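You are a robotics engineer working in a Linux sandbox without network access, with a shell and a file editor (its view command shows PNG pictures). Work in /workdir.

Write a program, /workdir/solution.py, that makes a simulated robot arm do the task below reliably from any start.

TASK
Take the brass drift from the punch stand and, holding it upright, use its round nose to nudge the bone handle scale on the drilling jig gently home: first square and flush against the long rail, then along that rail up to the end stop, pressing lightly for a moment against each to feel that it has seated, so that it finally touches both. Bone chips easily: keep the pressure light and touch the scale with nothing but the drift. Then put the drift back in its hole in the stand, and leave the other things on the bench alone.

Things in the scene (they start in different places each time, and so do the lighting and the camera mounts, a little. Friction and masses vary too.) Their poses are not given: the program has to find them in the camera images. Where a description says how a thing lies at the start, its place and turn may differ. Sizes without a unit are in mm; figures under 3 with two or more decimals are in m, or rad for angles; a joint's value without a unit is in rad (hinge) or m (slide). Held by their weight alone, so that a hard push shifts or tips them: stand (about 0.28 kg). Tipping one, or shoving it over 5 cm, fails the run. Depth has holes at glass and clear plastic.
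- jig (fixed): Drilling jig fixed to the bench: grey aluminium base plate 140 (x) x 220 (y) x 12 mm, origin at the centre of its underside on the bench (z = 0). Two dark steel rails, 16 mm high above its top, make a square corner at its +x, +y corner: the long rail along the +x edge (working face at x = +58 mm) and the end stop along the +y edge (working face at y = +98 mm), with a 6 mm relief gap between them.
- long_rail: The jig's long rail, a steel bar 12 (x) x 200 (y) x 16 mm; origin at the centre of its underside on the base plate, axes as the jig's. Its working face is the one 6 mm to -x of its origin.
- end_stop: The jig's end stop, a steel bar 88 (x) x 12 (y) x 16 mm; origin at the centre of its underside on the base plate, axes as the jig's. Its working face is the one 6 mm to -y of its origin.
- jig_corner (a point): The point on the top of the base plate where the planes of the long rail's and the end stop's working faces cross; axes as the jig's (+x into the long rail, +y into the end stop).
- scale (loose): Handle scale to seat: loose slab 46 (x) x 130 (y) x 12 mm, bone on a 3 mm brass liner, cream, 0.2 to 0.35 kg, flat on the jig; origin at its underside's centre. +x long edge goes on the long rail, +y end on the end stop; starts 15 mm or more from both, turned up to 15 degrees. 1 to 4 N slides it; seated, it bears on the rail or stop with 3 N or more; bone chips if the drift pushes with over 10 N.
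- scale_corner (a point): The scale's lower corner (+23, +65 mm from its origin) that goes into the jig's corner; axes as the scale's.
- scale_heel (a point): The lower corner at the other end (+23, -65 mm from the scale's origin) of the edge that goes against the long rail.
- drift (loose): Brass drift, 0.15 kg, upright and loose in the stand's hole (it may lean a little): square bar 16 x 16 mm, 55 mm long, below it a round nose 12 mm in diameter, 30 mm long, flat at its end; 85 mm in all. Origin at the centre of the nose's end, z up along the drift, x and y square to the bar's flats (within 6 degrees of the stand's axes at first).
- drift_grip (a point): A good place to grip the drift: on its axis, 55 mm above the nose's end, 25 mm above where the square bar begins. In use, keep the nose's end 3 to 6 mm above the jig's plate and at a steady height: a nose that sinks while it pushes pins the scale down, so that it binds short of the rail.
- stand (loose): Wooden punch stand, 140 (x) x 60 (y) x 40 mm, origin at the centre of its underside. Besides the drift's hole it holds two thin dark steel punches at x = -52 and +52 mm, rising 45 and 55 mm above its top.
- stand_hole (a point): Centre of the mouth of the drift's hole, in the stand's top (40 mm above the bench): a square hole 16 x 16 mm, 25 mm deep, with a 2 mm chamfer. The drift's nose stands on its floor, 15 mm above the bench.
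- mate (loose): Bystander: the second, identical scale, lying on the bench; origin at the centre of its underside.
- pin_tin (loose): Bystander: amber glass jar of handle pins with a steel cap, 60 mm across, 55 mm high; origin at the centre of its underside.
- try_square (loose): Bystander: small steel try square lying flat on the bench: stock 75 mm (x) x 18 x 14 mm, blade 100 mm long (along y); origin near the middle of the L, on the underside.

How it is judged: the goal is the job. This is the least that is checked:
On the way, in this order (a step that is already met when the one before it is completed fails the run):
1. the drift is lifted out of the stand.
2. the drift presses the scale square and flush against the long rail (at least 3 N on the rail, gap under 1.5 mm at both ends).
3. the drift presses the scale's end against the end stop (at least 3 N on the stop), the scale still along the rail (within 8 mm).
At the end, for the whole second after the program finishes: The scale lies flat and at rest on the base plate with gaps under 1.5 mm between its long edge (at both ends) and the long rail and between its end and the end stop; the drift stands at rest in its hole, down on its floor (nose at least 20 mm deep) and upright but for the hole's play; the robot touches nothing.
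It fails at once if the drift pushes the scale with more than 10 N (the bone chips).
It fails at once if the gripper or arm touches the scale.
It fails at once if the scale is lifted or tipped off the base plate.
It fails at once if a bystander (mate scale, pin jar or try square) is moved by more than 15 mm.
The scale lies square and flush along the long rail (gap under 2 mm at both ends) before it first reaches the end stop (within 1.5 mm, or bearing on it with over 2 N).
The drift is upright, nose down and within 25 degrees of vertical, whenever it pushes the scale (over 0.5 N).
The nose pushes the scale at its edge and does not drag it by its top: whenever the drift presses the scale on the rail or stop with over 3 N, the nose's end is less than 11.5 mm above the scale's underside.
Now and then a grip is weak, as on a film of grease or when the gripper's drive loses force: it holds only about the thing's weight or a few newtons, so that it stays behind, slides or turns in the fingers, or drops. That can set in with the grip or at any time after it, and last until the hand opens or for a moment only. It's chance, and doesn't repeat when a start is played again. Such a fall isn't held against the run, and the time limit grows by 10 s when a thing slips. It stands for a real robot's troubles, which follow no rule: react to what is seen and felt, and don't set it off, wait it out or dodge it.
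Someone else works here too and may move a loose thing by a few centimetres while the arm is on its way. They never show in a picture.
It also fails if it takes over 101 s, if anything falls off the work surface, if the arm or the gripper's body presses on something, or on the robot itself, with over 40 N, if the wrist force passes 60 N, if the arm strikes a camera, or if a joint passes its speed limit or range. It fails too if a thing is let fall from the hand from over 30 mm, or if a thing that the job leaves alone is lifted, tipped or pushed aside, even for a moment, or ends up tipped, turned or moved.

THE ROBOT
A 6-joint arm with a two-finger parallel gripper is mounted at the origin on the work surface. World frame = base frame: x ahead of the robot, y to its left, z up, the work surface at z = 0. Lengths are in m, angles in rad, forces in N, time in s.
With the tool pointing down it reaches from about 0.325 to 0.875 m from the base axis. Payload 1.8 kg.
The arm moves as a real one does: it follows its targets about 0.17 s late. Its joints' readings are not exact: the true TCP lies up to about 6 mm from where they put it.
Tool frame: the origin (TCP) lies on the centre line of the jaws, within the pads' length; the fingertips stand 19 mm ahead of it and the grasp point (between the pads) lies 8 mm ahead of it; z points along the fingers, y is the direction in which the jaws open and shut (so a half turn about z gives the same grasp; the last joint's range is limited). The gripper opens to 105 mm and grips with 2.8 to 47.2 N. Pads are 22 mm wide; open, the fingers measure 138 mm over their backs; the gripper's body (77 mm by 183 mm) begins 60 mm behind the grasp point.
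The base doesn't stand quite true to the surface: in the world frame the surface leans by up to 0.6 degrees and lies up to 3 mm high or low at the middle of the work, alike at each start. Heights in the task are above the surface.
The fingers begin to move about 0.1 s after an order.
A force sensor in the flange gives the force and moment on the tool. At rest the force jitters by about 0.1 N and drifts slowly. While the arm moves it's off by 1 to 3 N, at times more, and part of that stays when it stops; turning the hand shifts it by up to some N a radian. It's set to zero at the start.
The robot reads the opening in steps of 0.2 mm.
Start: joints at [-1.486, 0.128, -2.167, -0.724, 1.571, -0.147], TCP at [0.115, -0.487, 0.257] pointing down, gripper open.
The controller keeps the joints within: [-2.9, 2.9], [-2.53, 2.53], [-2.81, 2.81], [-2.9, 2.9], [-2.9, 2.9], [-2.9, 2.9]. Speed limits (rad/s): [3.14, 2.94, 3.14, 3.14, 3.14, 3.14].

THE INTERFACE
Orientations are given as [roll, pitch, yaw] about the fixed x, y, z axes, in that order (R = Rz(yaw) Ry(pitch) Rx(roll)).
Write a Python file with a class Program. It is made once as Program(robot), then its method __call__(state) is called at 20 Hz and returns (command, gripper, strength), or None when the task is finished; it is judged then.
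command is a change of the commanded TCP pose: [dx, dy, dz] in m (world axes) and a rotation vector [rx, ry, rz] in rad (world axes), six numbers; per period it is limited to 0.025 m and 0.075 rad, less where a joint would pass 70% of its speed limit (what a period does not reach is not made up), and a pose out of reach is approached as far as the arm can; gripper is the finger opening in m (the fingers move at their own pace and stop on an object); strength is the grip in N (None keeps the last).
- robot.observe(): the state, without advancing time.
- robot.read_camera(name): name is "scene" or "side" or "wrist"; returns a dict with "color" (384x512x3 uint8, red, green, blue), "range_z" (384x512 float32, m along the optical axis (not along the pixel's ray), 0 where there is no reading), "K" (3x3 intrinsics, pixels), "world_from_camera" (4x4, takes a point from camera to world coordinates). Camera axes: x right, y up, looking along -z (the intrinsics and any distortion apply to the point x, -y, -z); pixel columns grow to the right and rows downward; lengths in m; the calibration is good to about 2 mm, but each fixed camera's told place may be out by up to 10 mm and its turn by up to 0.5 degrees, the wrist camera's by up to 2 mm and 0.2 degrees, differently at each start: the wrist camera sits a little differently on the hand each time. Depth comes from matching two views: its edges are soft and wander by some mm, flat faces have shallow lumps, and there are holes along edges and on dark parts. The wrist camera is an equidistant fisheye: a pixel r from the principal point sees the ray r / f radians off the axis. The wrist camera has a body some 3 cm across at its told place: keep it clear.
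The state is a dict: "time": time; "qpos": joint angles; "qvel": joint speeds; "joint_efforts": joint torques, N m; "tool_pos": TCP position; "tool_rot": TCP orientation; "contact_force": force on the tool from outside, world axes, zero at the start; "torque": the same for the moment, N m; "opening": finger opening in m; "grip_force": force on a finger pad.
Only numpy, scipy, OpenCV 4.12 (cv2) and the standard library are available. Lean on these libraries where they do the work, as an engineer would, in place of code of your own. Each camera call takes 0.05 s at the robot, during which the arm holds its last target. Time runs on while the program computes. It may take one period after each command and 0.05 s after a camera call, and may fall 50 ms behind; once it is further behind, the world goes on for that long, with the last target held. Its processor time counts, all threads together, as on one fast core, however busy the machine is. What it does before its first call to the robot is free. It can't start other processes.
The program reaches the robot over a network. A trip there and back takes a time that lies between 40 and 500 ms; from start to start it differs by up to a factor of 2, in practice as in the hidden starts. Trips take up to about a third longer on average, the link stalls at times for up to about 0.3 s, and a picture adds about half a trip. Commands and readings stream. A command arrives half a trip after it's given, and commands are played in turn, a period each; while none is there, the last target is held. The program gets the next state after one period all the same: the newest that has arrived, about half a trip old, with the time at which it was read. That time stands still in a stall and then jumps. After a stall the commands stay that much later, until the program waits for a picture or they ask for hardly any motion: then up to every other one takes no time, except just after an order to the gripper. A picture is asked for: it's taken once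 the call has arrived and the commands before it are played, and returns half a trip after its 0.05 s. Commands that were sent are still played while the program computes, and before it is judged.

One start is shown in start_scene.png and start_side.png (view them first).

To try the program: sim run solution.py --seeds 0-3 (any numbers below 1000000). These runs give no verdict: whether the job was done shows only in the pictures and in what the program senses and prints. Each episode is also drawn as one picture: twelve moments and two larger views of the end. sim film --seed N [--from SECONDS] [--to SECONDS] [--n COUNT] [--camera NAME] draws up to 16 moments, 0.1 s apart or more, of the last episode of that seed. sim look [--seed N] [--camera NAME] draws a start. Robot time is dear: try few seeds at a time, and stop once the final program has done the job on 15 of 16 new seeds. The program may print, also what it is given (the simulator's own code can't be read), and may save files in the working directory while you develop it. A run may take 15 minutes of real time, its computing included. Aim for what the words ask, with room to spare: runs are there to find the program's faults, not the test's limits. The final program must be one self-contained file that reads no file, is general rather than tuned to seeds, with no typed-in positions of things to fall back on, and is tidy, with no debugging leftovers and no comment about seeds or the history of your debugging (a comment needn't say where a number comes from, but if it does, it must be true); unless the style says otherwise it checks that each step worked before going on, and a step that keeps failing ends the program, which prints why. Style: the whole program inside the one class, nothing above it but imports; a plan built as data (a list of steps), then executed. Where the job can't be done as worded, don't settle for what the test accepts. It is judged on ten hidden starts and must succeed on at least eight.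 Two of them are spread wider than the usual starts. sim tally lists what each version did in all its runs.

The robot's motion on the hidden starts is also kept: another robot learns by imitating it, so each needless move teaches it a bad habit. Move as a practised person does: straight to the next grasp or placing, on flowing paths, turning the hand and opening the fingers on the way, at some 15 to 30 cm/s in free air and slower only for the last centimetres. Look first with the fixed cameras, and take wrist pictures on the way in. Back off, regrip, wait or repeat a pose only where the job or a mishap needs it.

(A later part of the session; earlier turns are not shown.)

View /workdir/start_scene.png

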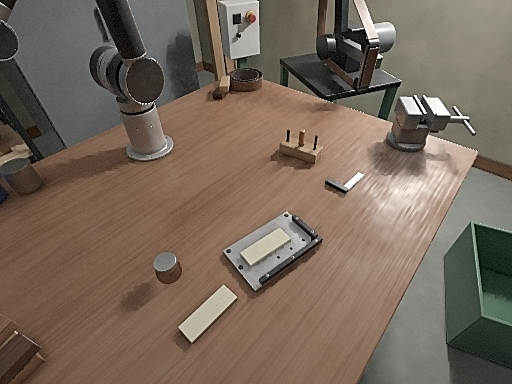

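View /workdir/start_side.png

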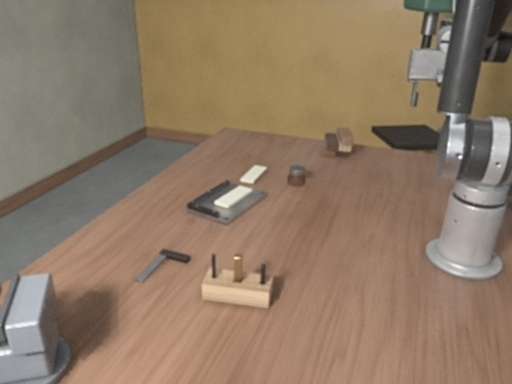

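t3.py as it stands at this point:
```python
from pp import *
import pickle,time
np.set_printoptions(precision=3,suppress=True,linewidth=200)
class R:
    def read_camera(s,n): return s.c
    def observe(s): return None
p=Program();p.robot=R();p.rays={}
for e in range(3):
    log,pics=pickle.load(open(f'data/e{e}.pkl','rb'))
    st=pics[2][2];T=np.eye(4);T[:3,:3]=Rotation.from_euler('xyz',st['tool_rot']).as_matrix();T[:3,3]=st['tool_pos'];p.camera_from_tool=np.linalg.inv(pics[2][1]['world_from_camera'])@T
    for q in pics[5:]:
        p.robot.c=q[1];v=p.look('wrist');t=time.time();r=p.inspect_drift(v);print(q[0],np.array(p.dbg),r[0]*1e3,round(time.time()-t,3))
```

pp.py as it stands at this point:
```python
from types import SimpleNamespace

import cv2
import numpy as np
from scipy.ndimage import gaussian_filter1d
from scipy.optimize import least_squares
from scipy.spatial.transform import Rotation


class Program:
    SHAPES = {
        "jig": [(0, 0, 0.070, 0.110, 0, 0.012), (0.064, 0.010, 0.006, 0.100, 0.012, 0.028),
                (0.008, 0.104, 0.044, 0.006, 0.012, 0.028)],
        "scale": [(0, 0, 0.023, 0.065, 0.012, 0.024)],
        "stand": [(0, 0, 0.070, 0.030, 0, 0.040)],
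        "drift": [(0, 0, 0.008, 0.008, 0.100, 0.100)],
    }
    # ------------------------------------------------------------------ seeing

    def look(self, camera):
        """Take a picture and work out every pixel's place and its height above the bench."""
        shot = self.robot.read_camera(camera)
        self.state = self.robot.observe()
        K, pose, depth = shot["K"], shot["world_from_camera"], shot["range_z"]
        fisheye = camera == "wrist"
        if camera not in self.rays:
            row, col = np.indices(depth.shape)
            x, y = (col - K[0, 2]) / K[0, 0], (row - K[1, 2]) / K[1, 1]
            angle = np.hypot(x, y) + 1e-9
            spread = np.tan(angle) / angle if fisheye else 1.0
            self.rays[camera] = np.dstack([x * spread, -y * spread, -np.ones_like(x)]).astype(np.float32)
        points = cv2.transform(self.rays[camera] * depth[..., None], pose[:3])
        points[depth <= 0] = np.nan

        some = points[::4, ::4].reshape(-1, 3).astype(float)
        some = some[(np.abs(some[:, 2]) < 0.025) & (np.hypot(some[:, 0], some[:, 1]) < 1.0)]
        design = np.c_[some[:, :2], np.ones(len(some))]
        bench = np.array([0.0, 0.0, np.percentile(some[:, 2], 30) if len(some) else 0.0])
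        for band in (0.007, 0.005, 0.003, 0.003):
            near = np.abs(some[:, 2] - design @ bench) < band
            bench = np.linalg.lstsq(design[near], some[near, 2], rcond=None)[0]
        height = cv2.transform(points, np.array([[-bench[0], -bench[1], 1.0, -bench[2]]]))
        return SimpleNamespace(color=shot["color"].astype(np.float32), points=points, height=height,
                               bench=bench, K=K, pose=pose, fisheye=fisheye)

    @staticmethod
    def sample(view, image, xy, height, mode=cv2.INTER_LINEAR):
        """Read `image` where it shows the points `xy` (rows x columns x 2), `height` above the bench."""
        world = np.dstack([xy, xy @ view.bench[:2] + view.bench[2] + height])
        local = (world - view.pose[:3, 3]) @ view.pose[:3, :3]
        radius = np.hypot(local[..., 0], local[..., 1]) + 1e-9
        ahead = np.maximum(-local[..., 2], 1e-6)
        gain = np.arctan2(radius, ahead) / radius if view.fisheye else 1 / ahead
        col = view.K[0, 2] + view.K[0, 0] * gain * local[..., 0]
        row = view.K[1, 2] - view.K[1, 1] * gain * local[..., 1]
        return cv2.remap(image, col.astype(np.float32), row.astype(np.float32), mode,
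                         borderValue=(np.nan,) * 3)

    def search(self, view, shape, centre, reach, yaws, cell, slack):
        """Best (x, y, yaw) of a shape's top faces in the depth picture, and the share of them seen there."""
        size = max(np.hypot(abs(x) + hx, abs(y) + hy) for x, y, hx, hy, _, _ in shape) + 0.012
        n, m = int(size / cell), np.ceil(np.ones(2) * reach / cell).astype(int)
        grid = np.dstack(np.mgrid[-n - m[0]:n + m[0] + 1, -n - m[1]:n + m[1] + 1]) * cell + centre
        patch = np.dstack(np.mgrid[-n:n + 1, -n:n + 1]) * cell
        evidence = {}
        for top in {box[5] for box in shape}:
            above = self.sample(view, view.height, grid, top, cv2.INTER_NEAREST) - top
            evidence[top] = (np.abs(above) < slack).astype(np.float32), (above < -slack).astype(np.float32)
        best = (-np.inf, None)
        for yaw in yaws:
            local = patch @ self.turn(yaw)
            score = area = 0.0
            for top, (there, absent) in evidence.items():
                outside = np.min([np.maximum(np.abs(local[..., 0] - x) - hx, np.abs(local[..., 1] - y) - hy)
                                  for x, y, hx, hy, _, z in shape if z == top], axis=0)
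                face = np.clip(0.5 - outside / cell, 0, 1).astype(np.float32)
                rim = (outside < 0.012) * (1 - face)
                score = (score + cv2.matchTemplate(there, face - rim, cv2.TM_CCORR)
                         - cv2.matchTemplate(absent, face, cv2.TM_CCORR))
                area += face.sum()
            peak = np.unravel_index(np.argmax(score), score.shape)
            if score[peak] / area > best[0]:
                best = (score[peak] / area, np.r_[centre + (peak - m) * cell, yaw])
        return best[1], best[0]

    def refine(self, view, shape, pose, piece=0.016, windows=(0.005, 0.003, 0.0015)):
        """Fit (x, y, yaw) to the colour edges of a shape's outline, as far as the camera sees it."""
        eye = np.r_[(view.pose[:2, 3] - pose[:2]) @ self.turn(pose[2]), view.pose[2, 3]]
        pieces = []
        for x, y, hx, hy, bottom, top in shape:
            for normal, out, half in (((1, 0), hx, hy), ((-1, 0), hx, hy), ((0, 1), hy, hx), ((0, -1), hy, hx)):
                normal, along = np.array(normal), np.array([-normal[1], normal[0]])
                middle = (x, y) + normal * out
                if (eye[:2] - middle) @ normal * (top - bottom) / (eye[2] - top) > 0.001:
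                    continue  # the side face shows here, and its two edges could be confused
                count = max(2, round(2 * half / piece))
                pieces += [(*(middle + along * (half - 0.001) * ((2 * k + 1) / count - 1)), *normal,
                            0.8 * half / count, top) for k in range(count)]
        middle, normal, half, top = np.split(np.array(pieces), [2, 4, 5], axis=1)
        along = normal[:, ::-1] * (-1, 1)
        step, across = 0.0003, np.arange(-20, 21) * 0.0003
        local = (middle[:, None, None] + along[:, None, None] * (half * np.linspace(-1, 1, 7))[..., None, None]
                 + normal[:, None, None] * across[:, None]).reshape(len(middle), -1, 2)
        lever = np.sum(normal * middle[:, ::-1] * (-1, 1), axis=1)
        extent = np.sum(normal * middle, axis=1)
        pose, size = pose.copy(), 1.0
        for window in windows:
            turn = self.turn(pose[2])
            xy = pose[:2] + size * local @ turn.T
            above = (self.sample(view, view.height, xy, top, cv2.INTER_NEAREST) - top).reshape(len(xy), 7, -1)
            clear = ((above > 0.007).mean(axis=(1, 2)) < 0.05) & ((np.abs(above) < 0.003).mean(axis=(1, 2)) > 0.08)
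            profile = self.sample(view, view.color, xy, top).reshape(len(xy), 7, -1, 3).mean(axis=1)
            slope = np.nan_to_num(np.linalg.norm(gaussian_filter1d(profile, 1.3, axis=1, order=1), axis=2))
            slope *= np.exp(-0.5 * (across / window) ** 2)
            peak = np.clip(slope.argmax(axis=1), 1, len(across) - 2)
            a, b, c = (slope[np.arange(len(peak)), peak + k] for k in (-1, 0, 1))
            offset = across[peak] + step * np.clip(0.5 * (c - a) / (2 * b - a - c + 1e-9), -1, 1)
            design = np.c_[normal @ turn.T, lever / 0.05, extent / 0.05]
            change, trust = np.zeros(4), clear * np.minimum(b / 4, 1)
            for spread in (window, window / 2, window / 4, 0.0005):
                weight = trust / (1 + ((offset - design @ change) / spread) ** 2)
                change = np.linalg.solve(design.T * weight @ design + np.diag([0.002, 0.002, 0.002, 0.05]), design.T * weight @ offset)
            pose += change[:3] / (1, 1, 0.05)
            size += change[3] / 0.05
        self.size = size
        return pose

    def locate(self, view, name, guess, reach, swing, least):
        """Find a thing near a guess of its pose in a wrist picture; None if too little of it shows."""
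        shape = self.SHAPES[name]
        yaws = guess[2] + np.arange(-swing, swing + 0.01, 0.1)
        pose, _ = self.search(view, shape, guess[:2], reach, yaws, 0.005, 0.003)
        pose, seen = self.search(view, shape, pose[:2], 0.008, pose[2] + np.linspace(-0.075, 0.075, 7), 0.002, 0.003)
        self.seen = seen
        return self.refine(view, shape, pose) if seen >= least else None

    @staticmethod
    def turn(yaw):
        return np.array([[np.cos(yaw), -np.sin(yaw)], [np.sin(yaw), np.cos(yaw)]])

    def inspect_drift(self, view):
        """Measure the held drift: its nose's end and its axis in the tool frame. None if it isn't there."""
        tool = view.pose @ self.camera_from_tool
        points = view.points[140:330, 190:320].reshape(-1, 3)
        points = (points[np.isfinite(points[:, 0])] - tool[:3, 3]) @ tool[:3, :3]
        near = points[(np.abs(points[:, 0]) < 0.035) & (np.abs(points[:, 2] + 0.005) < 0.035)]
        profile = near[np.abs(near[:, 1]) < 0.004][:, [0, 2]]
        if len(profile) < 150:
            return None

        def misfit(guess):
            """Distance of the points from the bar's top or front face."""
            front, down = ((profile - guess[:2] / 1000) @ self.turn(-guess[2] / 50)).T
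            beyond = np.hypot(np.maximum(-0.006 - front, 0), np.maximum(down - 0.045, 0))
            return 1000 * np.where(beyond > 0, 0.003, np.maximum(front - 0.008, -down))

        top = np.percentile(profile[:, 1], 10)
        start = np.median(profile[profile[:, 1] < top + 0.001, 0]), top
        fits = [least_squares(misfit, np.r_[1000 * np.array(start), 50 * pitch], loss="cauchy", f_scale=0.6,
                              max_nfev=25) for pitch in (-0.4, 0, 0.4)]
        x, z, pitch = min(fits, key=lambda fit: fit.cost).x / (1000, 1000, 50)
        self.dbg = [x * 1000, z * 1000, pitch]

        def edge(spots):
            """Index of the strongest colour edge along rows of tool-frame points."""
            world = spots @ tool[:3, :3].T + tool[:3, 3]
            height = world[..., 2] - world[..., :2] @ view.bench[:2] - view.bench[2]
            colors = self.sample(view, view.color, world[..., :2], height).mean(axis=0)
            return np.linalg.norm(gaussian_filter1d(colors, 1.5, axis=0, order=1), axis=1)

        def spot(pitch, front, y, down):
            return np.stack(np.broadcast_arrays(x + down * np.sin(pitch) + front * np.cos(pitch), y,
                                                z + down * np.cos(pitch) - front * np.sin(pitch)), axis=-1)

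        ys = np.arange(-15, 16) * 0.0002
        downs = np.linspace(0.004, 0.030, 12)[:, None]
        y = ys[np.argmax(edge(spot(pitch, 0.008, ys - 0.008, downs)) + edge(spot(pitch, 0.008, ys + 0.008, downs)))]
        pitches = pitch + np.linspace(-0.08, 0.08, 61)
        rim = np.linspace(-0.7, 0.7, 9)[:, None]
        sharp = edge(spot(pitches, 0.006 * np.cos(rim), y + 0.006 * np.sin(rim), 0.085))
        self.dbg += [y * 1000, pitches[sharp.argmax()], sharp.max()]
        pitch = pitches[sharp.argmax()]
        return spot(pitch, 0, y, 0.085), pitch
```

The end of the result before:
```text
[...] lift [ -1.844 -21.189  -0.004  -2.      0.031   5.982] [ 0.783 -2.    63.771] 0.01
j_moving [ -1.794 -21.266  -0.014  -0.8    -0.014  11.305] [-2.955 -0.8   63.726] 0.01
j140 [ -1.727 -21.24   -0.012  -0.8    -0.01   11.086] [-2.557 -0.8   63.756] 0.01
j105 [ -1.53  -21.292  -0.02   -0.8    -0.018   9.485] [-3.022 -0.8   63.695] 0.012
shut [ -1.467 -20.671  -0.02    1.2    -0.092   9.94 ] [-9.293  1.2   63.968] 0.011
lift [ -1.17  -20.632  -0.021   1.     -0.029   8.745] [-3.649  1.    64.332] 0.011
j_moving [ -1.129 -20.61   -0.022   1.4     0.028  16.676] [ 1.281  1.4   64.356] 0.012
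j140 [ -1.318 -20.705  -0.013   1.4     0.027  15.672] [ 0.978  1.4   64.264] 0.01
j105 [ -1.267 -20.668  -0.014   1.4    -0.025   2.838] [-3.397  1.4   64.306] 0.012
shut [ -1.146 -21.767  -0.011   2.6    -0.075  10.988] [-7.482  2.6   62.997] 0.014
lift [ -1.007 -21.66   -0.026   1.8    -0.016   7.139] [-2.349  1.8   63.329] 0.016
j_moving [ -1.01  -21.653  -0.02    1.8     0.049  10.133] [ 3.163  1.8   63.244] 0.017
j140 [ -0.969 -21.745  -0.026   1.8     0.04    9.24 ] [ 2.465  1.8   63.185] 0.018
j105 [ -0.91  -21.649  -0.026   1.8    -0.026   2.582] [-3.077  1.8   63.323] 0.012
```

```bash
cd /workdir; python3 - <<'E'
s=open('hand.txt').read()
a=s.index("        self.dbg = [x")
s=s[:a]+'''
        # The bar is the only brass between the grey pads: its middle gives the sideways place.
        across, down = np.meshgrid(np.arange(-60, 61) * 0.0002, np.linspace(0.004, 0.030, 12))
        face = np.dstack([x + down * np.sin(pitch) + 0.008 * np.cos(pitch), across,
                          z + down * np.cos(pitch) - 0.008 * np.sin(pitch)]) @ tool[:3, :3].T + tool[:3, 3]
        height = face[..., 2] - face[..., :2] @ view.bench[:2] - view.bench[2]
        color = self.sample(view, view.color, face[..., :2], height).mean(axis=0)
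        brass = np.convolve(color[:, 0] - color[:, 2], np.ones(81), "valid")
        y = across[0, 40 + brass.argmax()]
        self.dbg = [x * 1000, z * 1000, pitch, y * 1000]
        return np.array([x + 0.085 * np.sin(pitch), y, z + 0.085 * np.cos(pitch)]), pitch
'''
open('hand.txt','w').write(s)
E
cat head.txt percep2.txt hand.txt > pp.py; python3 t3.py
cat > exp2.txt <<'E'

    def __init__(s, robot):
        s.robot=robot; s.g=None; s.log=[]; s.pics=[]; s.open=.05; s.str=45; s.rays={}; s.tag=''
    def __call__(s, st):
        s.state=st
        if s.g is None:
            s.p=st['tool_pos'].copy(); s.R=Rot.from_euler('xyz',st['tool_rot']); s.g=s.run()
        s.log.append((dict(st),s.p.copy(),s.tag))
        c=next(s.g,None)
        if c is None:
            n='data/f%d.pkl'%(time.time()*1000%1e7)
            pickle.dump((s.log,s.pics,s.j),open(n,'wb'));print('saved',n); return None
        return c,s.open,s.str
    def to(s,p,R):
        c=np.r_[p-s.p,(R*s.R.inv()).as_rotvec()];s.p=np.array(p);s.R=R;return c
    def move(s,p,R,T):
        p0,R0=s.p,s.R;rv=(R*R0.inv()).as_rotvec();n=int(T*20)
        for k in range(1,n+1):
            u=k/n;u=u*u*(3-2*u);yield s.to(p0+(np.array(p)-p0)*u,Rot.from_rotvec(rv*u)*R0)
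    def wait(s,T):
        for k in range(int(T*20)): yield np.zeros(6)
    def pic(s,tag):
        v=s.look('wrist');s.pics.append((tag,v.color.astype('u1')));return v
    def push(s,d,dist):
        yield from s.wait(.4);f0=np.mean([l[0]['contact_force'] for l in s.log[-5:]],0);x=0
        while x<dist+.012:
            if -np.mean([(l[0]['contact_force']-f0)@d for l in s.log[-2:]])>6.5 and x>dist-.003:break
            v=.02 if x<dist-.004 else .001;x+=v/20;yield s.to(s.p+d*v/20,s.R)
        print('stop at',x-dist);yield from s.wait(1)
    def run(s):
        v=s.look('wrist');T=np.eye(4);T[:3,:3]=s.R.as_matrix();T[:3,3]=s.p;s.camera_from_tool=np.linalg.inv(v.pose)@T
        v=s.look('scene')
        J=s.search(v,s.SHAPES['jig'],np.array([.55,0]),(.3,.5),np.arange(-3.1,3.14,.15),.008,.006)[0]
        S=s.search(v,s.SHAPES['stand'],np.array([.53,0]),(.35,.62),np.arange(-1.5,1.57,.15),.008,.007)[0]
        yield from s.move([S[0],S[1],.14],RZ(S[2]),3.)
        v=s.pic('s');S=s.locate(v,'stand',S,.08,.5,0);m=(np.linalg.norm(v.points[...,:2]-S[:2],axis=2)<.015)&(abs(v.height-.1)<.003)
        d=s.refine(v,s.SHAPES['drift'],np.r_[v.points[m].mean(0)[:2],S[2]],.004,(.002,.0015,.001,.001));z=np.median(v.points[m][:,2])
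        yield from s.move([*d[:2],z-.022],RZ(d[2]),.9);yield from s.wait(.2)
        s.open=0;yield from s.wait(.7)
        yield from s.move([*d[:2],.17],RZ(d[2]),.8)
        yield from s.move([*(J[:2]+s.turn(J[2])@(-.05,0)),.125],RZ(J[2]),1.6)
        v=s.pic('j');j=s.j=s.locate(v,'jig',J,.03,.3,0);c=s.locate(v,'scale',j,.05,.5,0);nose,pitch=s.inspect_drift(v);print(s.dbg)
        Rj=s.turn(j[2]);l=(c[:2]-j[:2])@Rj;th=c[2]-j[2];print('scale',l,th)
        R=RZ(j[2]);W=lambda x,y,h:np.r_[j[:2]+Rj@(x,y),(j[:2]+Rj@(x,y))@v.bench[:2]+v.bench[2]+h]-R.apply(nose)
        x0=l[0]-.029/np.cos(th)-.007
        yield from s.move(W(x0,l[1],.0165),R,1);s.tag='p1'
        yield from s.push(np.r_[Rj[:,0],0],.006-x0)
        def rep():
            v=s.pic('press');jj=s.locate(v,'jig',j,.01,.1,0);c=s.locate(v,'scale',jj,.06,.3,0);n,p=s.inspect_drift(v);T=v.pose@s.camera_from_tool;n=T[:3,:3]@n+T[:3,3]
            l=(c[:2]-jj[:2])@s.turn(jj[2]);print('jig',jj-j,'scale',l,c[2]-jj[2],'nose',(n[:2]-jj[:2])@s.turn(jj[2]),n[2]-n[:2]@v.bench[:2]-v.bench[2],s.dbg);return l
        l=rep();s.tag='back1'
        yield from s.move(W(-.002,l[1],.0165),R,.5);yield from s.wait(.4);s.tag=''
        yield from s.move(W(-.002,l[1]-.08,.0165),R,.9);yield from s.move(W(.023,l[1]-.078,.0165),R,.6);s.tag='p2'
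        yield from s.push(np.r_[Rj@(.06,1),0],-.038-(l[1]-.078));rep();s.tag='back2'
        yield from s.move(W(.023,-.046,.0165),R,.5);yield from s.wait(.5);rep()
def RZ(a): return Rot.from_euler('xyz',[np.pi,0,a])
import time,pickle
Rot=Rotation
E
cat pp.py exp2.txt > exp2.py; sim run exp2.py --seeds 3-4
```

```text
shut [ -1.504 -21.237  -0.019  -1.2  ] [-3.106 -1.2   63.748] 0.011
lift [ -1.844 -21.189  -0.004  -1.2  ] [-2.163 -1.2   63.811] 0.009
j_moving [ -1.794 -21.266  -0.014  -1.4  ] [-2.955 -1.4   63.726] 0.01
j140 [ -1.727 -21.24   -0.012  -1.4  ] [-2.784 -1.4   63.753] 0.01
j105 [ -1.53  -21.292  -0.02   -1.4  ] [-3.249 -1.4   63.691] 0.012
shut [ -1.467 -20.671  -0.02    0.8  ] [-3.184  0.8   64.312] 0.011
lift [ -1.17  -20.632  -0.021   1.   ] [-2.97   1.    64.349] 0.01
j_moving [ -1.129 -20.61   -0.022   0.8  ] [-3.025  0.8   64.369] 0.012
j140 [ -1.318 -20.705  -0.013   0.8  ] [-2.422  0.8   64.288] 0.009
j105 [ -1.267 -20.668  -0.014   1.   ] [-2.491  1.    64.324] 0.012
shut [ -1.146 -21.767  -0.011   1.   ] [-2.048  1.    63.229] 0.014
lift [ -1.007 -21.66   -0.026   0.6  ] [-3.255  0.6   63.31 ] 0.016
j_moving [ -1.01  -21.653  -0.02    0.6  ] [-2.729  0.6   63.329] 0.017
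j140 [ -0.969 -21.745  -0.026   0.4  ] [-3.201  0.4   63.225] 0.017
j105 [ -0.91  -21.649  -0.026   0.6  ] [-3.077  0.6   63.323] 0.012
seed 3: ran (53.99 s, 0.28 s of it while the program computed)
  peaks (forces smoothed over 0.04 s; joint_speed as a share of its limit): {'wrist_N': 2.56, 'joint_speed': 0.5}
  printed:
    [np.float64(-5.362617435279287), np.float64(-12.80970180369314), np.float64(0.017513309719282038), np.float64(0.0)]
    scale [-0.01429231 -0.00961255] -0.1691703251042314
    stop at 0.012037713801198287
    jig [ 0.00039578 -0.00022428  0.0015262 ] scale [-0.01337516 -0.00984625] -0.16982000932114197 nose [ 0.02067639 -0.01124591] 0.025064923366516913 [np.float64(-5.418575514838146), np.float64(-12.683933366904997), np.float64(0.016633068403371653), np.float64(0.2)]
    stop at 0.01200375307773547
    jig [ 0.00042092 -0.00026157 -0.00304409] scale [-0.01889186 -0.00935739] -0.16017185814729012 nose [ 0.03667353 -0.02806687] 0.024031190483884645 [np.float64(-6.4016200986693), np.float64(-11.793297381011511), np.float64(0.11333865394667272), np.float64(0.4)]
    jig [ 0.00035337 -0.00022021 -0.00077516] scale [-0.01907886 -0.009237  ] -0.15235234509630122 nose [ 0.03305397 -0.04804449] 0.024457852907420627 [np.float64(-6.4524088351272555), np.float64(-11.794681669383335), np.float64(0.11230748202775555), np.float64(0.4)]
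    saved data/f1885921.pkl
seed 4: ran (31.76 s, 0.29 s of it while the program computed)
  peaks (forces smoothed over 0.04 s; joint_speed as a share of its limit): {'wrist_N': 7.21, 'joint_speed': 0.28}
  printed:
    [np.float64(-0.42037755491593687), np.float64(-21.103753637725514), np.float64(-0.013067716385098505), np.float64(0.2)]
    scale [-0.00603563 -0.00105096] -0.2402643158700269
    stop at 0.0005567128657288922
    jig [-6.27883863e-05 -1.05663849e-03  1.89220619e-03] scale [ 0.03465694 -0.00490315] 0.0011256604230601708 nose [ 0.00572675 -0.00068565] 0.016896945384276406 [np.float64(-0.4230940241236642), np.float64(-21.161880885392897), np.float64(-0.012354773326994938), np.float64(0.4)]
    stop at 0.0016468542251274546
    jig [-0.00011554 -0.0007015   0.00217908] scale [0.03547602 0.03446701] 0.004273844268033872 nose [ 0.02684587 -0.03752448] 0.016794434431462658 [np.float64(-0.5957499072098302), np.float64(-21.096179588771193), np.float64(-0.004009118921954068), np.float64(0.2)]
    jig [-2.02159574e-05 -6.79558735e-04  1.28055522e-04] scale [0.03485194 0.03592974] 0.003882091556770495 nose [ 0.02311281 -0.04556184] 0.016528262391554388 [np.float64(-0.6322517541039756), np.float64(-21.078624345830715), np.float64(-0.010133558823134698), np.float64(0.4)]
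    saved data/f1877352.pkl
seed 3 drawn, picture: /workdir/pics/film_17_3.png
seed 4 drawn, picture: /workdir/pics/film_17_4.png
2 run
```

```bash
cd /workdir; python3 - <<'E'
import pickle,numpy as np
np.set_printoptions(precision=2,suppress=True,linewidth=200)
log,pics,j=pickle.load(open('data/f1885921.pkl','rb'))
for st,p,tag in log[:200:4]: print(round(st['time'],2),((st['tool_pos']-p)*1e3).round(1),st['qpos'],st['qvel'],round(st['opening'],4),round(st['grip_force'],1))
log,pics,j=pickle.load(open('data/f1877352.pkl','rb'))
R=np.array([[np.cos(j[2]),-np.sin(j[2]),0],[np.sin(j[2]),np.cos(j[2]),0],[0,0,1]]);o=np.r_[j[:2],0]
last=None
for i,(st,p,tag) in enumerate(log):
    if tag=='':continue
    if tag!=last and tag[0]=='p':
        f0=np.mean([l[0]['contact_force'] for l in log[i+4:i+9]],0);t0=np.mean([l[0]['torque'] for l in log[i+4:i+9]],0)
    last=tag
    if i%3==0: print(tag,round(st['time'],2),(p-o)@R*1e3,(st['tool_pos']-p)@R*1e3,(st['contact_force']-f0)@R,(st['torque']-t0)@R/.2)
E
```

```text
0.0 [0. 0. 0.] [-1.49  0.13 -2.17 -0.72  1.57 -0.15] [-0.  0.  0.  0. -0. -0.] 0.1053 0.0
0.53 [ -3.6 -10.2   1.5] [-1.49  0.13 -2.17 -0.72  1.57 -0.15] [ 0. -0. -0.  0. -0.  0.] 0.1047 0.0
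0.72 [-12.8 -34.9   5.8] [-1.48  0.12 -2.18 -0.73  1.57 -0.15] [ 0.06 -0.14 -0.23 -0.09 -0.   -0.06] 0.0722 0.0
0.93 [-19.1 -53.6   8.7] [-1.46  0.07 -2.25 -0.75  1.57 -0.17] [ 0.17 -0.3  -0.43 -0.14 -0.   -0.11] 0.0507 0.0
1.12 [-25.4 -73.   12.2] [-1.42  0.01 -2.34 -0.78  1.57 -0.19] [ 0.24 -0.38 -0.51 -0.14 -0.   -0.11] 0.05 0.0
1.32 [-30.6 -88.8  14.3] [-1.35 -0.08 -2.46 -0.8   1.57 -0.21] [ 0.42 -0.53 -0.63 -0.11 -0.   -0.06] 0.05 0.0
1.52 [-33.7 -99.6  16.4] [-1.25 -0.2  -2.59 -0.82  1.57 -0.21] [ 0.65 -0.61 -0.61 -0.01  0.    0.  ] 0.05 0.0
1.73 [ -34.5 -107.9   19.4] [-1.09 -0.32 -2.7  -0.82  1.57 -0.17] [ 0.97 -0.58 -0.49 -0.    0.    0.36] 0.05 0.0
1.93 [ -33.7 -111.5   21.3] [-0.86 -0.41 -2.78 -0.82  1.57 -0.07] [ 1.34 -0.25 -0.29 -0.   -0.    0.69] 0.05 0.0
2.12 [ -31.9 -114.3   27.1] [-0.57 -0.42 -2.81 -0.83  1.57  0.09] [ 1.56  0.25 -0.03 -0.39 -0.    0.88] 0.05 0.0
2.33 [ -29.7 -105.7   27.5] [-0.26 -0.28 -2.81 -0.97  1.57  0.26] [ 1.44  0.96  0.03 -0.77 -0.    0.78] 0.05 0.0
2.52 [ -30.6 -100.3   24.1] [-0.   -0.09 -2.76 -1.1   1.57  0.39] [ 1.16  0.96  0.39 -0.55 -0.    0.54] 0.05 0.0
2.73 [-25.6 -85.1  21.5] [ 0.2   0.09 -2.66 -1.17  1.57  0.47] [ 0.82  0.74  0.57 -0.17 -0.    0.27] 0.05 0.0
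2.92 [-19.8 -68.6  19.6] [ 0.34  0.22 -2.54 -1.18  1.57  0.51] [ 0.56  0.54  0.59  0.   -0.    0.1 ] 0.05 0.0
3.12 [-11.3 -47.4  18.7] [ 0.43  0.31 -2.43 -1.17  1.57  0.52] [ 0.36  0.38  0.5   0.13 -0.    0.01] 0.05 0.0
3.33 [ -3.2 -23.1  15.1] [ 0.49  0.37 -2.34 -1.15  1.57  0.52] [ 0.2   0.23  0.33  0.1  -0.    0.  ] 0.05 0.0
3.73 [ 4.  -3.5 17.6] [ 0.52  0.41 -2.29 -1.13  1.57  0.52] [ 0.01  0.01  0.01  0.    0.   -0.  ] 0.05 0.0
3.92 [ 4.1 -4.8 30.1] [ 0.52  0.43 -2.29 -1.14  1.57  0.53] [ 0.02  0.18 -0.   -0.24  0.03  0.12] 0.05 0.0
4.13 [ 7.3 -3.3 36. ] [ 0.52  0.48 -2.29 -1.2   1.57  0.56] [ 0.02  0.31 -0.   -0.33 -0.    0.19] 0.05 0.0
4.32 [ 7.3 -2.8 31.4] [ 0.53  0.54 -2.29 -1.26  1.57  0.59] [ 0.02  0.33 -0.02 -0.33  0.    0.19] 0.05 0.0
4.53 [ 5.4 -1.6 14.3] [ 0.53  0.6  -2.29 -1.32  1.57  0.63] [ 0.01  0.19 -0.02 -0.2   0.01  0.12] 0.05 0.0
4.72 [ 4.1 -1.5  8.9] [ 0.53  0.62 -2.3  -1.34  1.57  0.64] [ 0.    0.01 -0.01 -0.04  0.    0.02] 0.05 0.0
4.93 [ 4.1 -1.5  9.1] [ 0.53  0.62 -2.3  -1.34  1.57  0.64] [ 0.   -0.   -0.   -0.   -0.    0.01] 0.0396 0.0
5.13 [ 4.1 -1.5  9.2] [ 0.53  0.62 -2.3  -1.34  1.57  0.64] [-0.  0.  0.  0.  0.  0.] 0.0157 44.6
5.33 [ 4.1 -1.5  9.1] [ 0.53  0.62 -2.3  -1.34  1.57  0.64] [ 0. -0. -0.  0.  0. -0.] 0.0157 44.6
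5.53 [ 4.1 -1.5 -5.4] [ 0.53  0.62 -2.3  -1.34  1.57  0.64] [-0.  0. -0.  0.  0.  0.] 0.0157 44.6
5.73 [  2.1  -2.7 -34.6] [ 0.53  0.6  -2.3  -1.32  1.57  0.64] [-0.   -0.29 -0.    0.36  0.   -0.  ] 0.0157 44.6
5.92 [ -0.4  -4.2 -41.8] [ 0.53  0.52 -2.3  -1.23  1.57  0.64] [-0.   -0.53 -0.    0.58 -0.    0.  ] 0.0157 44.6
6.13 [ -0.5  -4.2 -22. ] [ 0.53  0.41 -2.28 -1.11  1.57  0.64] [ 0.   -0.45  0.11  0.54  0.   -0.  ] 0.0157 44.6
6.33 [-7.2  8.7  2.6] [ 0.53  0.35 -2.26 -1.03  1.57  0.64] [ 0.   -0.16  0.07  0.21 -0.   -0.  ] 0.0157 44.6
6.53 [-23.   38.9  11.8] [ 0.52  0.34 -2.26 -1.02  1.57  0.62] [-0.18 -0.    0.   -0.   -0.   -0.25] 0.0157 44.6
6.72 [-31.7  61.7  20. ] [ 0.46  0.34 -2.26 -1.02  1.57  0.55] [-0.4  -0.   -0.03 -0.13 -0.   -0.5 ] 0.0157 44.6
6.92 [-37.2  74.3  24.6] [ 0.37  0.35 -2.26 -1.05  1.57  0.43] [-0.54  0.12 -0.01 -0.12 -0.   -0.68] 0.0157 44.6
7.13 [-41.3  73.5  21. ] [ 0.25  0.38 -2.26 -1.07  1.57  0.28] [-0.59  0.19  0.05 -0.07 -0.   -0.74] 0.0157 44.6
7.32 [-40.1  71.3  20.1] [ 0.14  0.42 -2.23 -1.08  1.57  0.15] [-0.55  0.23  0.21 -0.02  0.   -0.69] 0.0157 44.6
7.52 [-31.4  57.2  17.7] [ 0.05  0.47 -2.19 -1.08  1.57  0.04] [-0.31  0.17  0.17 -0.    0.   -0.39] 0.0157 44.6
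7.73 [-16.4  35.7  16.9] [-0.01  0.5  -2.14 -1.08  1.57 -0.05] [-0.3   0.18  0.25  0.03 -0.   -0.38] 0.0157 44.6
8.28 [ 3.5 -0.1 13.2] [-0.08  0.55 -2.09 -1.06  1.57 -0.13] [-0.01  0.01  0.01  0.    0.   -0.01] 0.0157 45.0
8.47 [ 2.4  0.9 18.4] [-0.08  0.56 -2.09 -1.06  1.57 -0.13] [-0.01  0.08 -0.01 -0.04  0.   -0.01] 0.0157 45.0
8.68 [ 4.4  0.9 22.7] [-0.08  0.58 -2.09 -1.09  1.57 -0.13] [-0.02  0.12  0.   -0.14 -0.   -0.02] 0.0157 45.0
8.86 [ 6.2  0.7 24.1] [-0.09  0.6  -2.09 -1.12  1.57 -0.14] [-0.02  0.15 -0.   -0.17  0.   -0.02] 0.0157 45.0
9.07 [ 4.4 -0.4 16. ] [-0.09  0.63 -2.09 -1.15  1.57 -0.14] [-0.01  0.12 -0.02 -0.13 -0.   -0.02] 0.0157 45.0
9.27 [ 3.8 -1.6  9.5] [-0.09  0.65 -2.1  -1.17  1.57 -0.14] [-0.01  0.04 -0.01 -0.04  0.   -0.01] 0.0157 45.0
9.47 [ 4.  -1.7  9. ] [-0.09  0.65 -2.1  -1.17  1.57 -0.14] [-0.  0. -0. -0. -0. -0.] 0.0157 45.0
9.68 [-0.1 -2.   8.9] [-0.09  0.65 -2.1  -1.17  1.57 -0.14] [-0.  0.  0. -0. -0.  0.] 0.0157 45.0
9.88 [-4.3 -2.1  7.4] [-0.09  0.65 -2.1  -1.17  1.57 -0.14] [ 0.    0.03  0.04 -0.   -0.01  0.  ] 0.0157 45.0
10.07 [-2.7 -2.9  8.2] [-0.09  0.66 -2.08 -1.16  1.57 -0.14] [ 0.    0.02  0.09  0.06  0.   -0.  ] 0.0157 45.0
10.28 [-1.8 -3.5  8.6] [-0.09  0.66 -2.06 -1.15  1.57 -0.14] [ 0.    0.02  0.07  0.05 -0.    0.01] 0.0157 45.0
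10.47 [-1.5 -4.1  8.6] [-0.09  0.67 -2.05 -1.14  1.57 -0.14] [-0.    0.02  0.07  0.04  0.    0.01] 0.0157 45.0
10.68 [-1.5 -4.5  8.7] [-0.09  0.67 -2.04 -1.13  1.57 -0.14] [0.02 0.03 0.07 0.05 0.   0.01] 0.0157 45.0
p1 9.09 [-41.36  -0.85  77.08] [-1.73 -1.23  6.76] [0.31 0.01 0.36] [-0.02 -0.09 -0.02]
p1 9.24 [-41.36  -0.85  77.08] [-0.52 -0.73  1.66] [ 0.55  0.33 -0.11] [-0.03 -0.01 -0.13]
p1 9.4 [-41.36  -0.85  77.08] [ 0.13 -0.52  1.1 ] [ 0.03 -0.   -0.05] [-0.03 -0.01  0.  ]
p1 9.54 [-39.36  -0.85  77.08] [-1.71 -0.47  1.24] [-0.44 -0.04  0.25] [-0.05 -0.   -0.04]
p1 9.69 [-36.36  -0.85  77.08] [-4.4  -0.4   1.43] [ 0.04 -0.2  -0.03] [ 0.01  0.13 -0.11]
p1 9.85 [-33.36  -0.85  77.08] [-3.78  0.37  2.67] [-0.03 -0.45 -0.26] [ 0.05 -0.04 -0.04]
p1 9.99 [-30.36  -0.85  77.08] [-4.6   0.84  2.  ] [-0.2   0.12  0.17] [ 0.03  0.06 -0.05]
p1 10.15 [-27.36  -0.85  77.08] [-5.35  1.32  1.29] [-0.86  0.01 -0.2 ] [ 0.03  0.44 -0.08]
p1 10.29 [-24.36  -0.85  77.08] [-5.89  1.84  1.13] [-0.97  0.02  0.02] [-0.01  0.45  0.02]
p1 10.45 [-21.36  -0.85  77.08] [-5.95  2.15  1.03] [-0.75  0.17 -0.34] [0.12 0.44 0.01]
p1 10.59 [-18.36  -0.85  77.08] [-5.66  0.77  0.99] [-0.69  0.08 -0.36] [ 0.18  0.4  -0.05]
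p1 10.75 [-15.36  -0.85  77.08] [-5.23 -0.14  0.93] [-0.54  0.16 -0.7 ] [ 0.04  0.41 -0.05]
p1 10.88 [-12.36  -0.85  77.08] [-5.5  -0.42  0.9 ] [-0.93  0.1  -0.05] [ 0.06  0.38 -0.09]
p1 11.05 [-9.36 -0.85 77.08] [-5.15 -0.51  0.88] [-0.66  0.48  0.07] [0.08 0.41 0.06]
p1 11.19 [-6.36 -0.85 77.08] [-5.29 -0.53  0.9 ] [-0.36  0.06 -0.33] [ 0.05  0.4  -0.05]
p1 11.33 [-3.36 -0.85 77.08] [-5.48 -0.52  0.88] [-0.52  0.05 -0.36] [ 0.02  0.36 -0.03]
p1 11.5 [-0.36 -0.85 77.08] [-5.15 -0.53  0.88] [-0.1   0.34 -0.4 ] [ 0.07  0.59 -0.1 ]
p1 11.65 [ 2.64 -0.85 77.08] [-5.15 -0.52  0.9 ] [-0.17  0.06 -0.57] [ 0.07  0.48 -0.06]
p1 11.8 [ 3.74 -0.85 77.08] [-3.25 -0.52  0.88] [-0.35  0.26 -0.06] [ 0.05  0.47 -0.01]
p1 11.95 [ 3.89 -0.85 77.08] [-0.8  -0.53  0.84] [-0.42  0.13 -0.01] [ 0.04  0.35 -0.03]
p1 12.09 [ 4.04 -0.85 77.08] [-0.26 -0.56  0.81] [-0.48  0.33 -0.11] [-0.03  0.46 -0.05]
p1 12.23 [ 4.19 -0.85 77.08] [-0.18 -0.5   0.92] [-0.5   0.4  -0.41] [ 0.01  0.43 -0.02]
p1 12.39 [ 4.34 -0.85 77.08] [-0.09 -0.5   1.06] [-0.45  0.25 -0.22] [ 0.04  0.5  -0.03]
p1 12.54 [ 4.49 -0.85 77.08] [-0.04 -0.49  1.14] [-0.31  0.   -0.35] [-0.05  0.46 -0.09]
p1 12.7 [ 4.64 -0.85 77.08] [ 0.01 -0.5   1.26] [-0.6   0.22  0.13] [-0.    0.5  -0.13]
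p1 12.85 [ 4.79 -0.85 77.08] [-0.07 -0.51  0.76] [-0.2   0.17  0.03] [ 0.07  0.12 -0.05]
p1 12.99 [ 4.94 -0.85 77.08] [-0.14 -0.52  0.61] [-0.28  0.44 -0.15] [ 0.04  0.51 -0.01]
p1 13.14 [ 5.09 -0.85 77.08] [-0.22 -0.55  0.58] [-0.03  0.53 -0.11] [ 0.05  0.   -0.01]
p1 13.3 [ 5.24 -0.85 77.08] [-0.22 -0.53  0.64] [-0.58  0.29  0.15] [ 0.06  0.51 -0.14]
p1 13.45 [ 5.39 -0.85 77.08] [-0.15 -0.51  0.8 ] [-0.31  0.31  0.06] [-0.01  0.51 -0.06]
p1 13.6 [ 5.54 -0.85 77.08] [-0.03 -0.49  0.98] [-0.7   0.42  0.  ] [ 0.01  0.52 -0.08]
p1 13.74 [ 5.69 -0.85 77.08] [-0.14 -0.52  0.89] [ 0.09  0.36 -0.31] [ 0.07  0.06 -0.09]
p1 13.9 [ 5.84 -0.85 77.08] [-0.13 -0.52  0.99] [-0.44  0.49 -0.19] [-0.    0.53 -0.05]
p1 14.05 [ 5.99 -0.85 77.08] [-0.05 -0.5   1.15] [-0.24  0.25 -0.24] [ 0.02  0.47 -0.09]
p1 14.2 [ 6.14 -0.85 77.08] [ 0.06 -0.48  1.33] [-0.48 -0.31  0.01] [ 0.02  0.48 -0.01]
p1 14.33 [ 6.29 -0.85 77.08] [ 0.14 -0.45  1.45] [-0.39  0.2  -0.32] [ 0.05  0.49 -0.06]
p1 14.49 [ 6.44 -0.85 77.08] [-0.3  -0.55  0.45] [-0.38  0.21 -0.19] [ 0.09 -0.02 -0.1 ]
p1 14.65 [ 6.59 -0.85 77.08] [-0.2  -0.55  0.55] [-0.06  0.32 -0.04] [ 0.08 -0.05  0.03]
p1 14.8 [ 6.74 -0.85 77.08] [-0.19 -0.53  0.66] [-0.01  0.24 -0.2 ] [-0.    0.49 -0.01]
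p1 14.95 [ 6.89 -0.85 77.08] [-0.18 -0.51  0.76] [-0.88  0.16 -0.2 ] [-0.    1.06 -0.05]
p1 15.09 [ 7.04 -0.85 77.08] [-0.31 -0.51  0.68] [-0.7  -0.36 -0.34] [0.07 0.94 0.05]
p1 15.25 [ 7.19 -0.85 77.08] [-0.37 -0.53  0.7 ] [-1.38  0.19 -0.59] [ 0.04  1.72 -0.03]
p1 15.39 [ 7.34 -0.85 77.08] [-0.44 -0.52  0.72] [-1.75 -0.07 -0.36] [-0.08  2.5   0.  ]
p1 15.53 [ 7.49 -0.85 77.08] [-0.51 -0.49  0.76] [-3.   -0.15 -0.96] [-0.09  3.56 -0.06]
p1 15.68 [ 7.64 -0.85 77.08] [-0.53 -0.49  0.8 ] [-3.69 -0.15 -0.58] [-0.16  4.73  0.01]
p1 15.84 [ 7.79 -0.85 77.08] [-0.53 -0.48  0.62] [-5.95  0.03  0.76] [-0.06  6.34  0.  ]
p1 15.98 [ 7.94 -0.85 77.08] [-0.66 -0.47  0.24] [-5.63  0.04  0.83] [-0.02  6.8  -0.04]
p1 16.15 [ 8.09 -0.85 77.08] [-0.72 -0.46  0.24] [-6.76 -0.29  1.28] [-0.21  7.71 -0.02]
p1 16.27 [ 8.09 -0.85 77.08] [-0.68 -0.43  0.21] [-7.19 -0.09  0.57] [-0.35  8.29 -0.06]
p1 16.44 [ 8.09 -0.85 77.08] [-0.67 -0.42  0.06] [-6.87 -0.15  1.01] [-0.07  7.76 -0.03]
p1 16.6 [ 8.09 -0.85 77.08] [-0.67 -0.43  0.03] [-6.77  0.01  1.13] [ 0.01  7.87 -0.02]
p1 16.75 [ 8.09 -0.85 77.08] [-0.67 -0.44  0.02] [-6.86 -0.33  1.33] [ 0.01  7.86 -0.05]
p1 16.89 [ 8.09 -0.85 77.08] [-0.66 -0.41  0.06] [-6.76 -0.37  1.06] [-0.06  7.88  0.06]
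p1 17.05 [ 8.09 -0.85 77.08] [-0.67 -0.44  0.03] [-6.4  -0.06  1.37] [-0.05  7.73  0.04]
back1 17.5 [ 7.85 -0.96 77.07] [-0.42 -0.32  0.04] [-6.58 -0.07  0.95] [-0.03  7.8  -0.09]
back1 17.64 [ 5.08 -2.21 77.01] [2.35 0.92 0.11] [-6.94 -0.23  0.82] [-0.02  7.81 -0.02]
back1 17.8 [ 1.38 -3.87 76.92] [6.04 2.61 0.19] [-6.82 -0.09  0.96] [-0.05  7.9  -0.09]
back1 17.94 [-0.47 -4.7  76.88] [ 7.21  2.53 -0.28] [ 0.03  0.31 -0.73] [ 0.05 -0.06 -0.04]
back1 18.1 [-0.47 -4.7  76.88] [ 2.42 -0.01 -2.57] [ 0.15 -0.25 -0.4 ] [-0.05  0.04 -0.08]
back1 18.24 [-0.47 -4.7  76.88] [ 0.78 -0.56 -0.98] [ 0.45 -0.08 -0.31] [ 0.06 -0.04  0.03]
p2 19.9 [ 24.53 -82.7   76.21] [-6.89 -1.34  3.96] [0.18 0.09 0.25] [-0.04  0.04 -0.11]
p2 20.05 [ 24.53 -82.7   76.21] [-1.68 -1.05  1.24] [ 0.59 -0.21 -0.49] [-0.03 -0.11 -0.01]
p2 20.18 [ 24.53 -82.7   76.21] [-0.25 -0.96  0.89] [ 0.03 -0.14  0.25] [ 0.02  0.09 -0.02]
p2 20.33 [ 24.65 -80.7   76.21] [ 0.02 -2.94  1.06] [-0.17 -0.07  0.19] [-0.03  0.02 -0.03]
p2 20.49 [ 24.83 -77.7   76.21] [ 0.02 -5.93  1.12] [-0.3  -0.03 -0.  ] [-0.01  0.02 -0.01]
p2 20.65 [ 25.01 -74.7   76.21] [ 0.63 -8.88  1.5 ] [-0.08 -0.06  0.19] [-0.08 -0.05 -0.01]
p2 20.8 [ 25.19 -71.7   76.21] [ 0.4  -9.13  0.75] [ 0.09 -0.84  0.28] [-0.06 -0.04 -0.05]
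p2 20.95 [ 25.37 -68.7   76.21] [ 0.05 -7.31  0.72] [-0.51 -0.19 -0.21] [-0.14  0.01 -0.03]
p2 21.1 [ 25.55 -65.7   76.21] [-0.08 -6.31  0.88] [-0.39 -0.39  0.3 ] [-0.44  0.11 -0.01]
p2 21.25 [ 25.73 -62.7   76.21] [-0.15 -5.97  0.89] [-0.16 -0.74  0.3 ] [-0.45  0.06 -0.02]
p2 21.4 [ 25.91 -59.7   76.21] [-0.16 -5.88  0.89] [-0.07 -0.79 -0.33] [-0.42  0.1   0.02]
p2 21.55 [ 26.09 -56.7   76.21] [-0.15 -5.86  0.9 ] [-0.23 -0.5   0.02] [-0.39  0.06 -0.02]
p2 21.68 [ 26.27 -53.7   76.21] [-0.17 -6.19  0.91] [-0.21 -0.17  0.44] [-0.44  0.08 -0.02]
p2 21.85 [ 26.45 -50.7   76.21] [-0.16 -5.87  0.89] [-0.51 -0.56  0.03] [-0.4   0.04 -0.01]
p2 21.99 [ 26.63 -47.7   76.21] [-0.16 -6.01  0.9 ] [-0.1  -0.4   0.19] [-0.44  0.04  0.01]
p2 22.15 [ 26.81 -44.7   76.21] [-0.16 -5.86  0.89] [ 0.37 -0.51 -0.1 ] [-0.38 -0.04 -0.03]
p2 22.29 [ 26.99 -41.7   76.21] [-0.16 -6.04  0.9 ] [ 0.46 -0.72 -0.23] [-0.44 -0.02 -0.04]
p2 22.45 [ 27.   -41.55  76.21] [ 0.03 -3.    0.9 ] [-0.07 -0.01 -0.53] [-0.43 -0.06  0.02]
p2 22.57 [ 27.01 -41.4   76.21] [ 0.1  -1.27  0.88] [ 0.13 -0.56 -0.  ] [-0.39 -0.    0.  ]
p2 22.74 [ 27.02 -41.25  76.21] [ 0.12 -0.83  0.88] [ 0.12 -0.61 -0.1 ] [-0.39  0.05  0.01]
p2 22.89 [ 27.03 -41.1   76.21] [ 0.16 -0.87  0.92] [ 0.22 -0.98  0.01] [-0.35  0.08 -0.  ]
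p2 23.04 [ 27.04 -40.95  76.21] [ 0.17 -0.88  0.92] [ 0.04 -0.46 -0.03] [-0.48  0.04 -0.03]
p2 23.19 [ 27.05 -40.8   76.21] [ 0.17 -0.86  0.92] [ 0.14 -0.61  0.13] [-0.48 -0.04 -0.1 ]
p2 23.35 [ 27.05 -40.65  76.21] [ 0.15 -0.68  0.91] [ 0.16 -0.69  0.11] [-0.49 -0.01  0.01]
p2 23.5 [ 27.06 -40.5   76.21] [ 0.16 -0.66  0.93] [-0.26 -0.48  0.19] [-0.47  0.02 -0.02]
p2 23.65 [ 27.07 -40.35  76.21] [ 0.15 -0.66  0.93] [-0.12 -0.88 -0.11] [-0.56 -0.01  0.09]
p2 23.8 [ 27.08 -40.2   76.21] [ 0.13 -0.65  0.9 ] [-0.24 -0.83  0.52] [-0.48  0.08  0.04]
p2 23.95 [ 27.09 -40.05  76.21] [ 0.15 -0.67  0.92] [-0.22 -0.75  0.16] [-0.46  0.09  0.01]
p2 24.1 [ 27.1  -39.9   76.21] [ 0.14 -0.67  0.91] [ 0.19 -0.82  0.01] [-0.45  0.05 -0.12]
p2 24.25 [ 27.11 -39.75  76.21] [ 0.13 -0.67  0.9 ] [ 0.12 -1.02  0.  ] [-0.48  0.01 -0.04]
p2 24.38 [ 27.12 -39.6   76.21] [ 0.12 -0.69  0.89] [-0.31 -0.55  0.22] [-0.38  0.12 -0.04]
p2 24.54 [ 27.13 -39.45  76.21] [ 0.13 -0.68  0.91] [-0.38 -0.7   0.21] [-0.46  0.07 -0.05]
p2 24.69 [ 27.14 -39.3   76.21] [ 0.12 -0.67  0.9 ] [-0.07 -0.43 -0.01] [-0.44  0.1  -0.04]
p2 24.82 [ 27.14 -39.15  76.21] [ 0.13 -0.69  0.9 ] [ 0.2  -0.68  0.16] [-0.43  0.06  0.08]
p2 25.0 [ 27.15 -39.    76.21] [ 0.13 -0.67  0.9 ] [-0.43 -0.5   0.29] [-0.52  0.09 -0.02]
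p2 25.14 [ 27.16 -38.85  76.21] [ 0.14 -0.68  0.91] [-0.42 -0.65 -0.08] [-0.47  0.08 -0.01]
p2 25.29 [ 27.17 -38.7   76.21] [ 0.13 -0.68  0.9 ] [ 0.09 -0.87  0.09] [-0.49  0.11 -0.  ]
p2 25.43 [ 27.18 -38.55  76.21] [ 0.14 -0.68  0.91] [-0.16 -0.79  0.04] [-0.5   0.02 -0.01]
p2 25.58 [ 27.19 -38.4   76.21] [ 0.18 -0.76  0.95] [-0.08 -0.44  0.08] [-0.42  0.02 -0.  ]
p2 25.75 [ 27.2  -38.25  76.21] [ 0.19 -0.78  0.95] [-0.07 -0.89 -0.12] [-0.44  0.04 -0.02]
p2 25.9 [ 27.21 -38.1   76.21] [ 0.2  -0.77  0.97] [ 0.18 -0.77 -0.12] [-0.39  0.06  0.01]
p2 25.98 [ 27.22 -37.95  76.21] [ 0.22 -0.84  0.98] [-0.12 -0.64  0.09] [-0.42  0.03  0.02]
p2 26.19 [ 27.23 -37.8   76.21] [ 0.22 -0.77  0.99] [ 0.19 -0.56 -0.18] [-0.44  0.02 -0.01]
p2 26.34 [ 27.23 -37.65  76.21] [ 0.04 -0.83  0.8 ] [-0.01 -0.34 -0.35] [-0.51 -0.03  0.02]
p2 26.49 [ 27.24 -37.5   76.21] [-0.01 -0.92  0.76] [-0.4  -0.86 -0.13] [-1.2  -0.11  0.02]
p2 26.65 [ 27.25 -37.35  76.21] [-0.07 -1.01  0.76] [ 0.19 -1.42  0.01] [-1.44 -0.18  0.01]
p2 26.8 [ 27.26 -37.2   76.21] [-0.09 -1.09  0.75] [ 0.11 -2.07  0.1 ] [-2.28 -0.31 -0.04]
p2 26.93 [ 27.27 -37.05  76.21] [-0.12 -1.19  0.75] [-0.09 -2.68  0.11] [-3.05 -0.27 -0.03]
p2 27.1 [ 27.28 -36.9   76.21] [ 0.39 -1.21  1.12] [-0.58 -3.85 -0.44] [-4.68  0.5   0.02]
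p2 27.25 [ 27.29 -36.75  76.21] [ 0.36 -1.28  1.12] [-0.18 -4.78 -0.18] [-5.75  0.35  0.01]
p2 27.4 [ 27.3  -36.6   76.21] [ 0.34 -1.38  1.12] [-0.54 -5.23 -0.66] [-6.22  0.35 -0.07]
p2 27.55 [ 27.31 -36.45  76.21] [ 0.42 -1.48  0.79] [ 0.05 -5.98  1.28] [-7.02  0.07 -0.08]
p2 27.69 [ 27.32 -36.3   76.21] [ 0.44 -1.61  0.69] [-0.23 -6.21  1.  ] [-7.12  0.21  0.01]
p2 27.85 [ 27.32 -36.15  76.21] [ 0.44 -1.72  0.72] [-0.03 -7.08  0.6 ] [-7.79  0.3  -0.04]
p2 28.0 [ 27.32 -36.15  76.21] [ 0.44 -1.67  0.72] [-0.4  -6.76  0.58] [-8.07  0.42 -0.06]
p2 28.15 [ 27.32 -36.15  76.21] [ 0.45 -1.66  0.73] [-0.66 -6.94  0.18] [-8.35  0.53  0.01]
p2 28.29 [ 27.32 -36.15  76.21] [ 0.44 -1.65  0.71] [-0.46 -7.18  0.48] [-8.35  0.54  0.03]
p2 28.45 [ 27.32 -36.15  76.21] [ 0.45 -1.66  0.71] [-0.47 -7.28  0.37] [-8.31  0.52 -0.03]
p2 28.59 [ 27.32 -36.15  76.21] [ 0.44 -1.63  0.72] [-0.34 -7.25  0.42] [-8.36  0.55  0.03]
p2 28.74 [ 27.32 -36.15  76.21] [ 0.45 -1.65  0.73] [-0.28 -7.75  0.29] [-8.32  0.48 -0.06]
back2 29.19 [ 27.25 -36.42  76.22] [ 0.53 -1.39  0.73] [-0.57 -7.57  0.39] [-8.34  0.51  0.01]
back2 29.34 [ 26.34 -39.55  76.31] [1.44 1.74 0.63] [-0.53 -7.44  0.23] [-8.32  0.58 -0.06]
back2 29.48 [ 25.13 -43.72  76.42] [2.64 5.91 0.51] [-0.31 -7.22  0.49] [-8.31  0.52 -0.  ]
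back2 29.64 [ 24.53 -45.8   76.48] [3.23 8.   0.45] [-0.13 -7.53 -0.03] [-8.23  0.32 -0.02]
back2 29.79 [ 24.53 -45.8   76.48] [ 1.93  7.46 -0.53] [ 1.03 -0.59  0.42] [-0.72 -0.21 -0.01]
back2 29.94 [ 24.53 -45.8   76.48] [-0.17  4.53 -2.09] [ 0.54 -0.29  0.11] [-0.05  0.03  0.04]
back2 30.08 [ 24.53 -45.8   76.48] [-0.54  1.67 -1.98] [ 0.08  0.13 -0.15] [ 0.02 -0.03  0.05]
```

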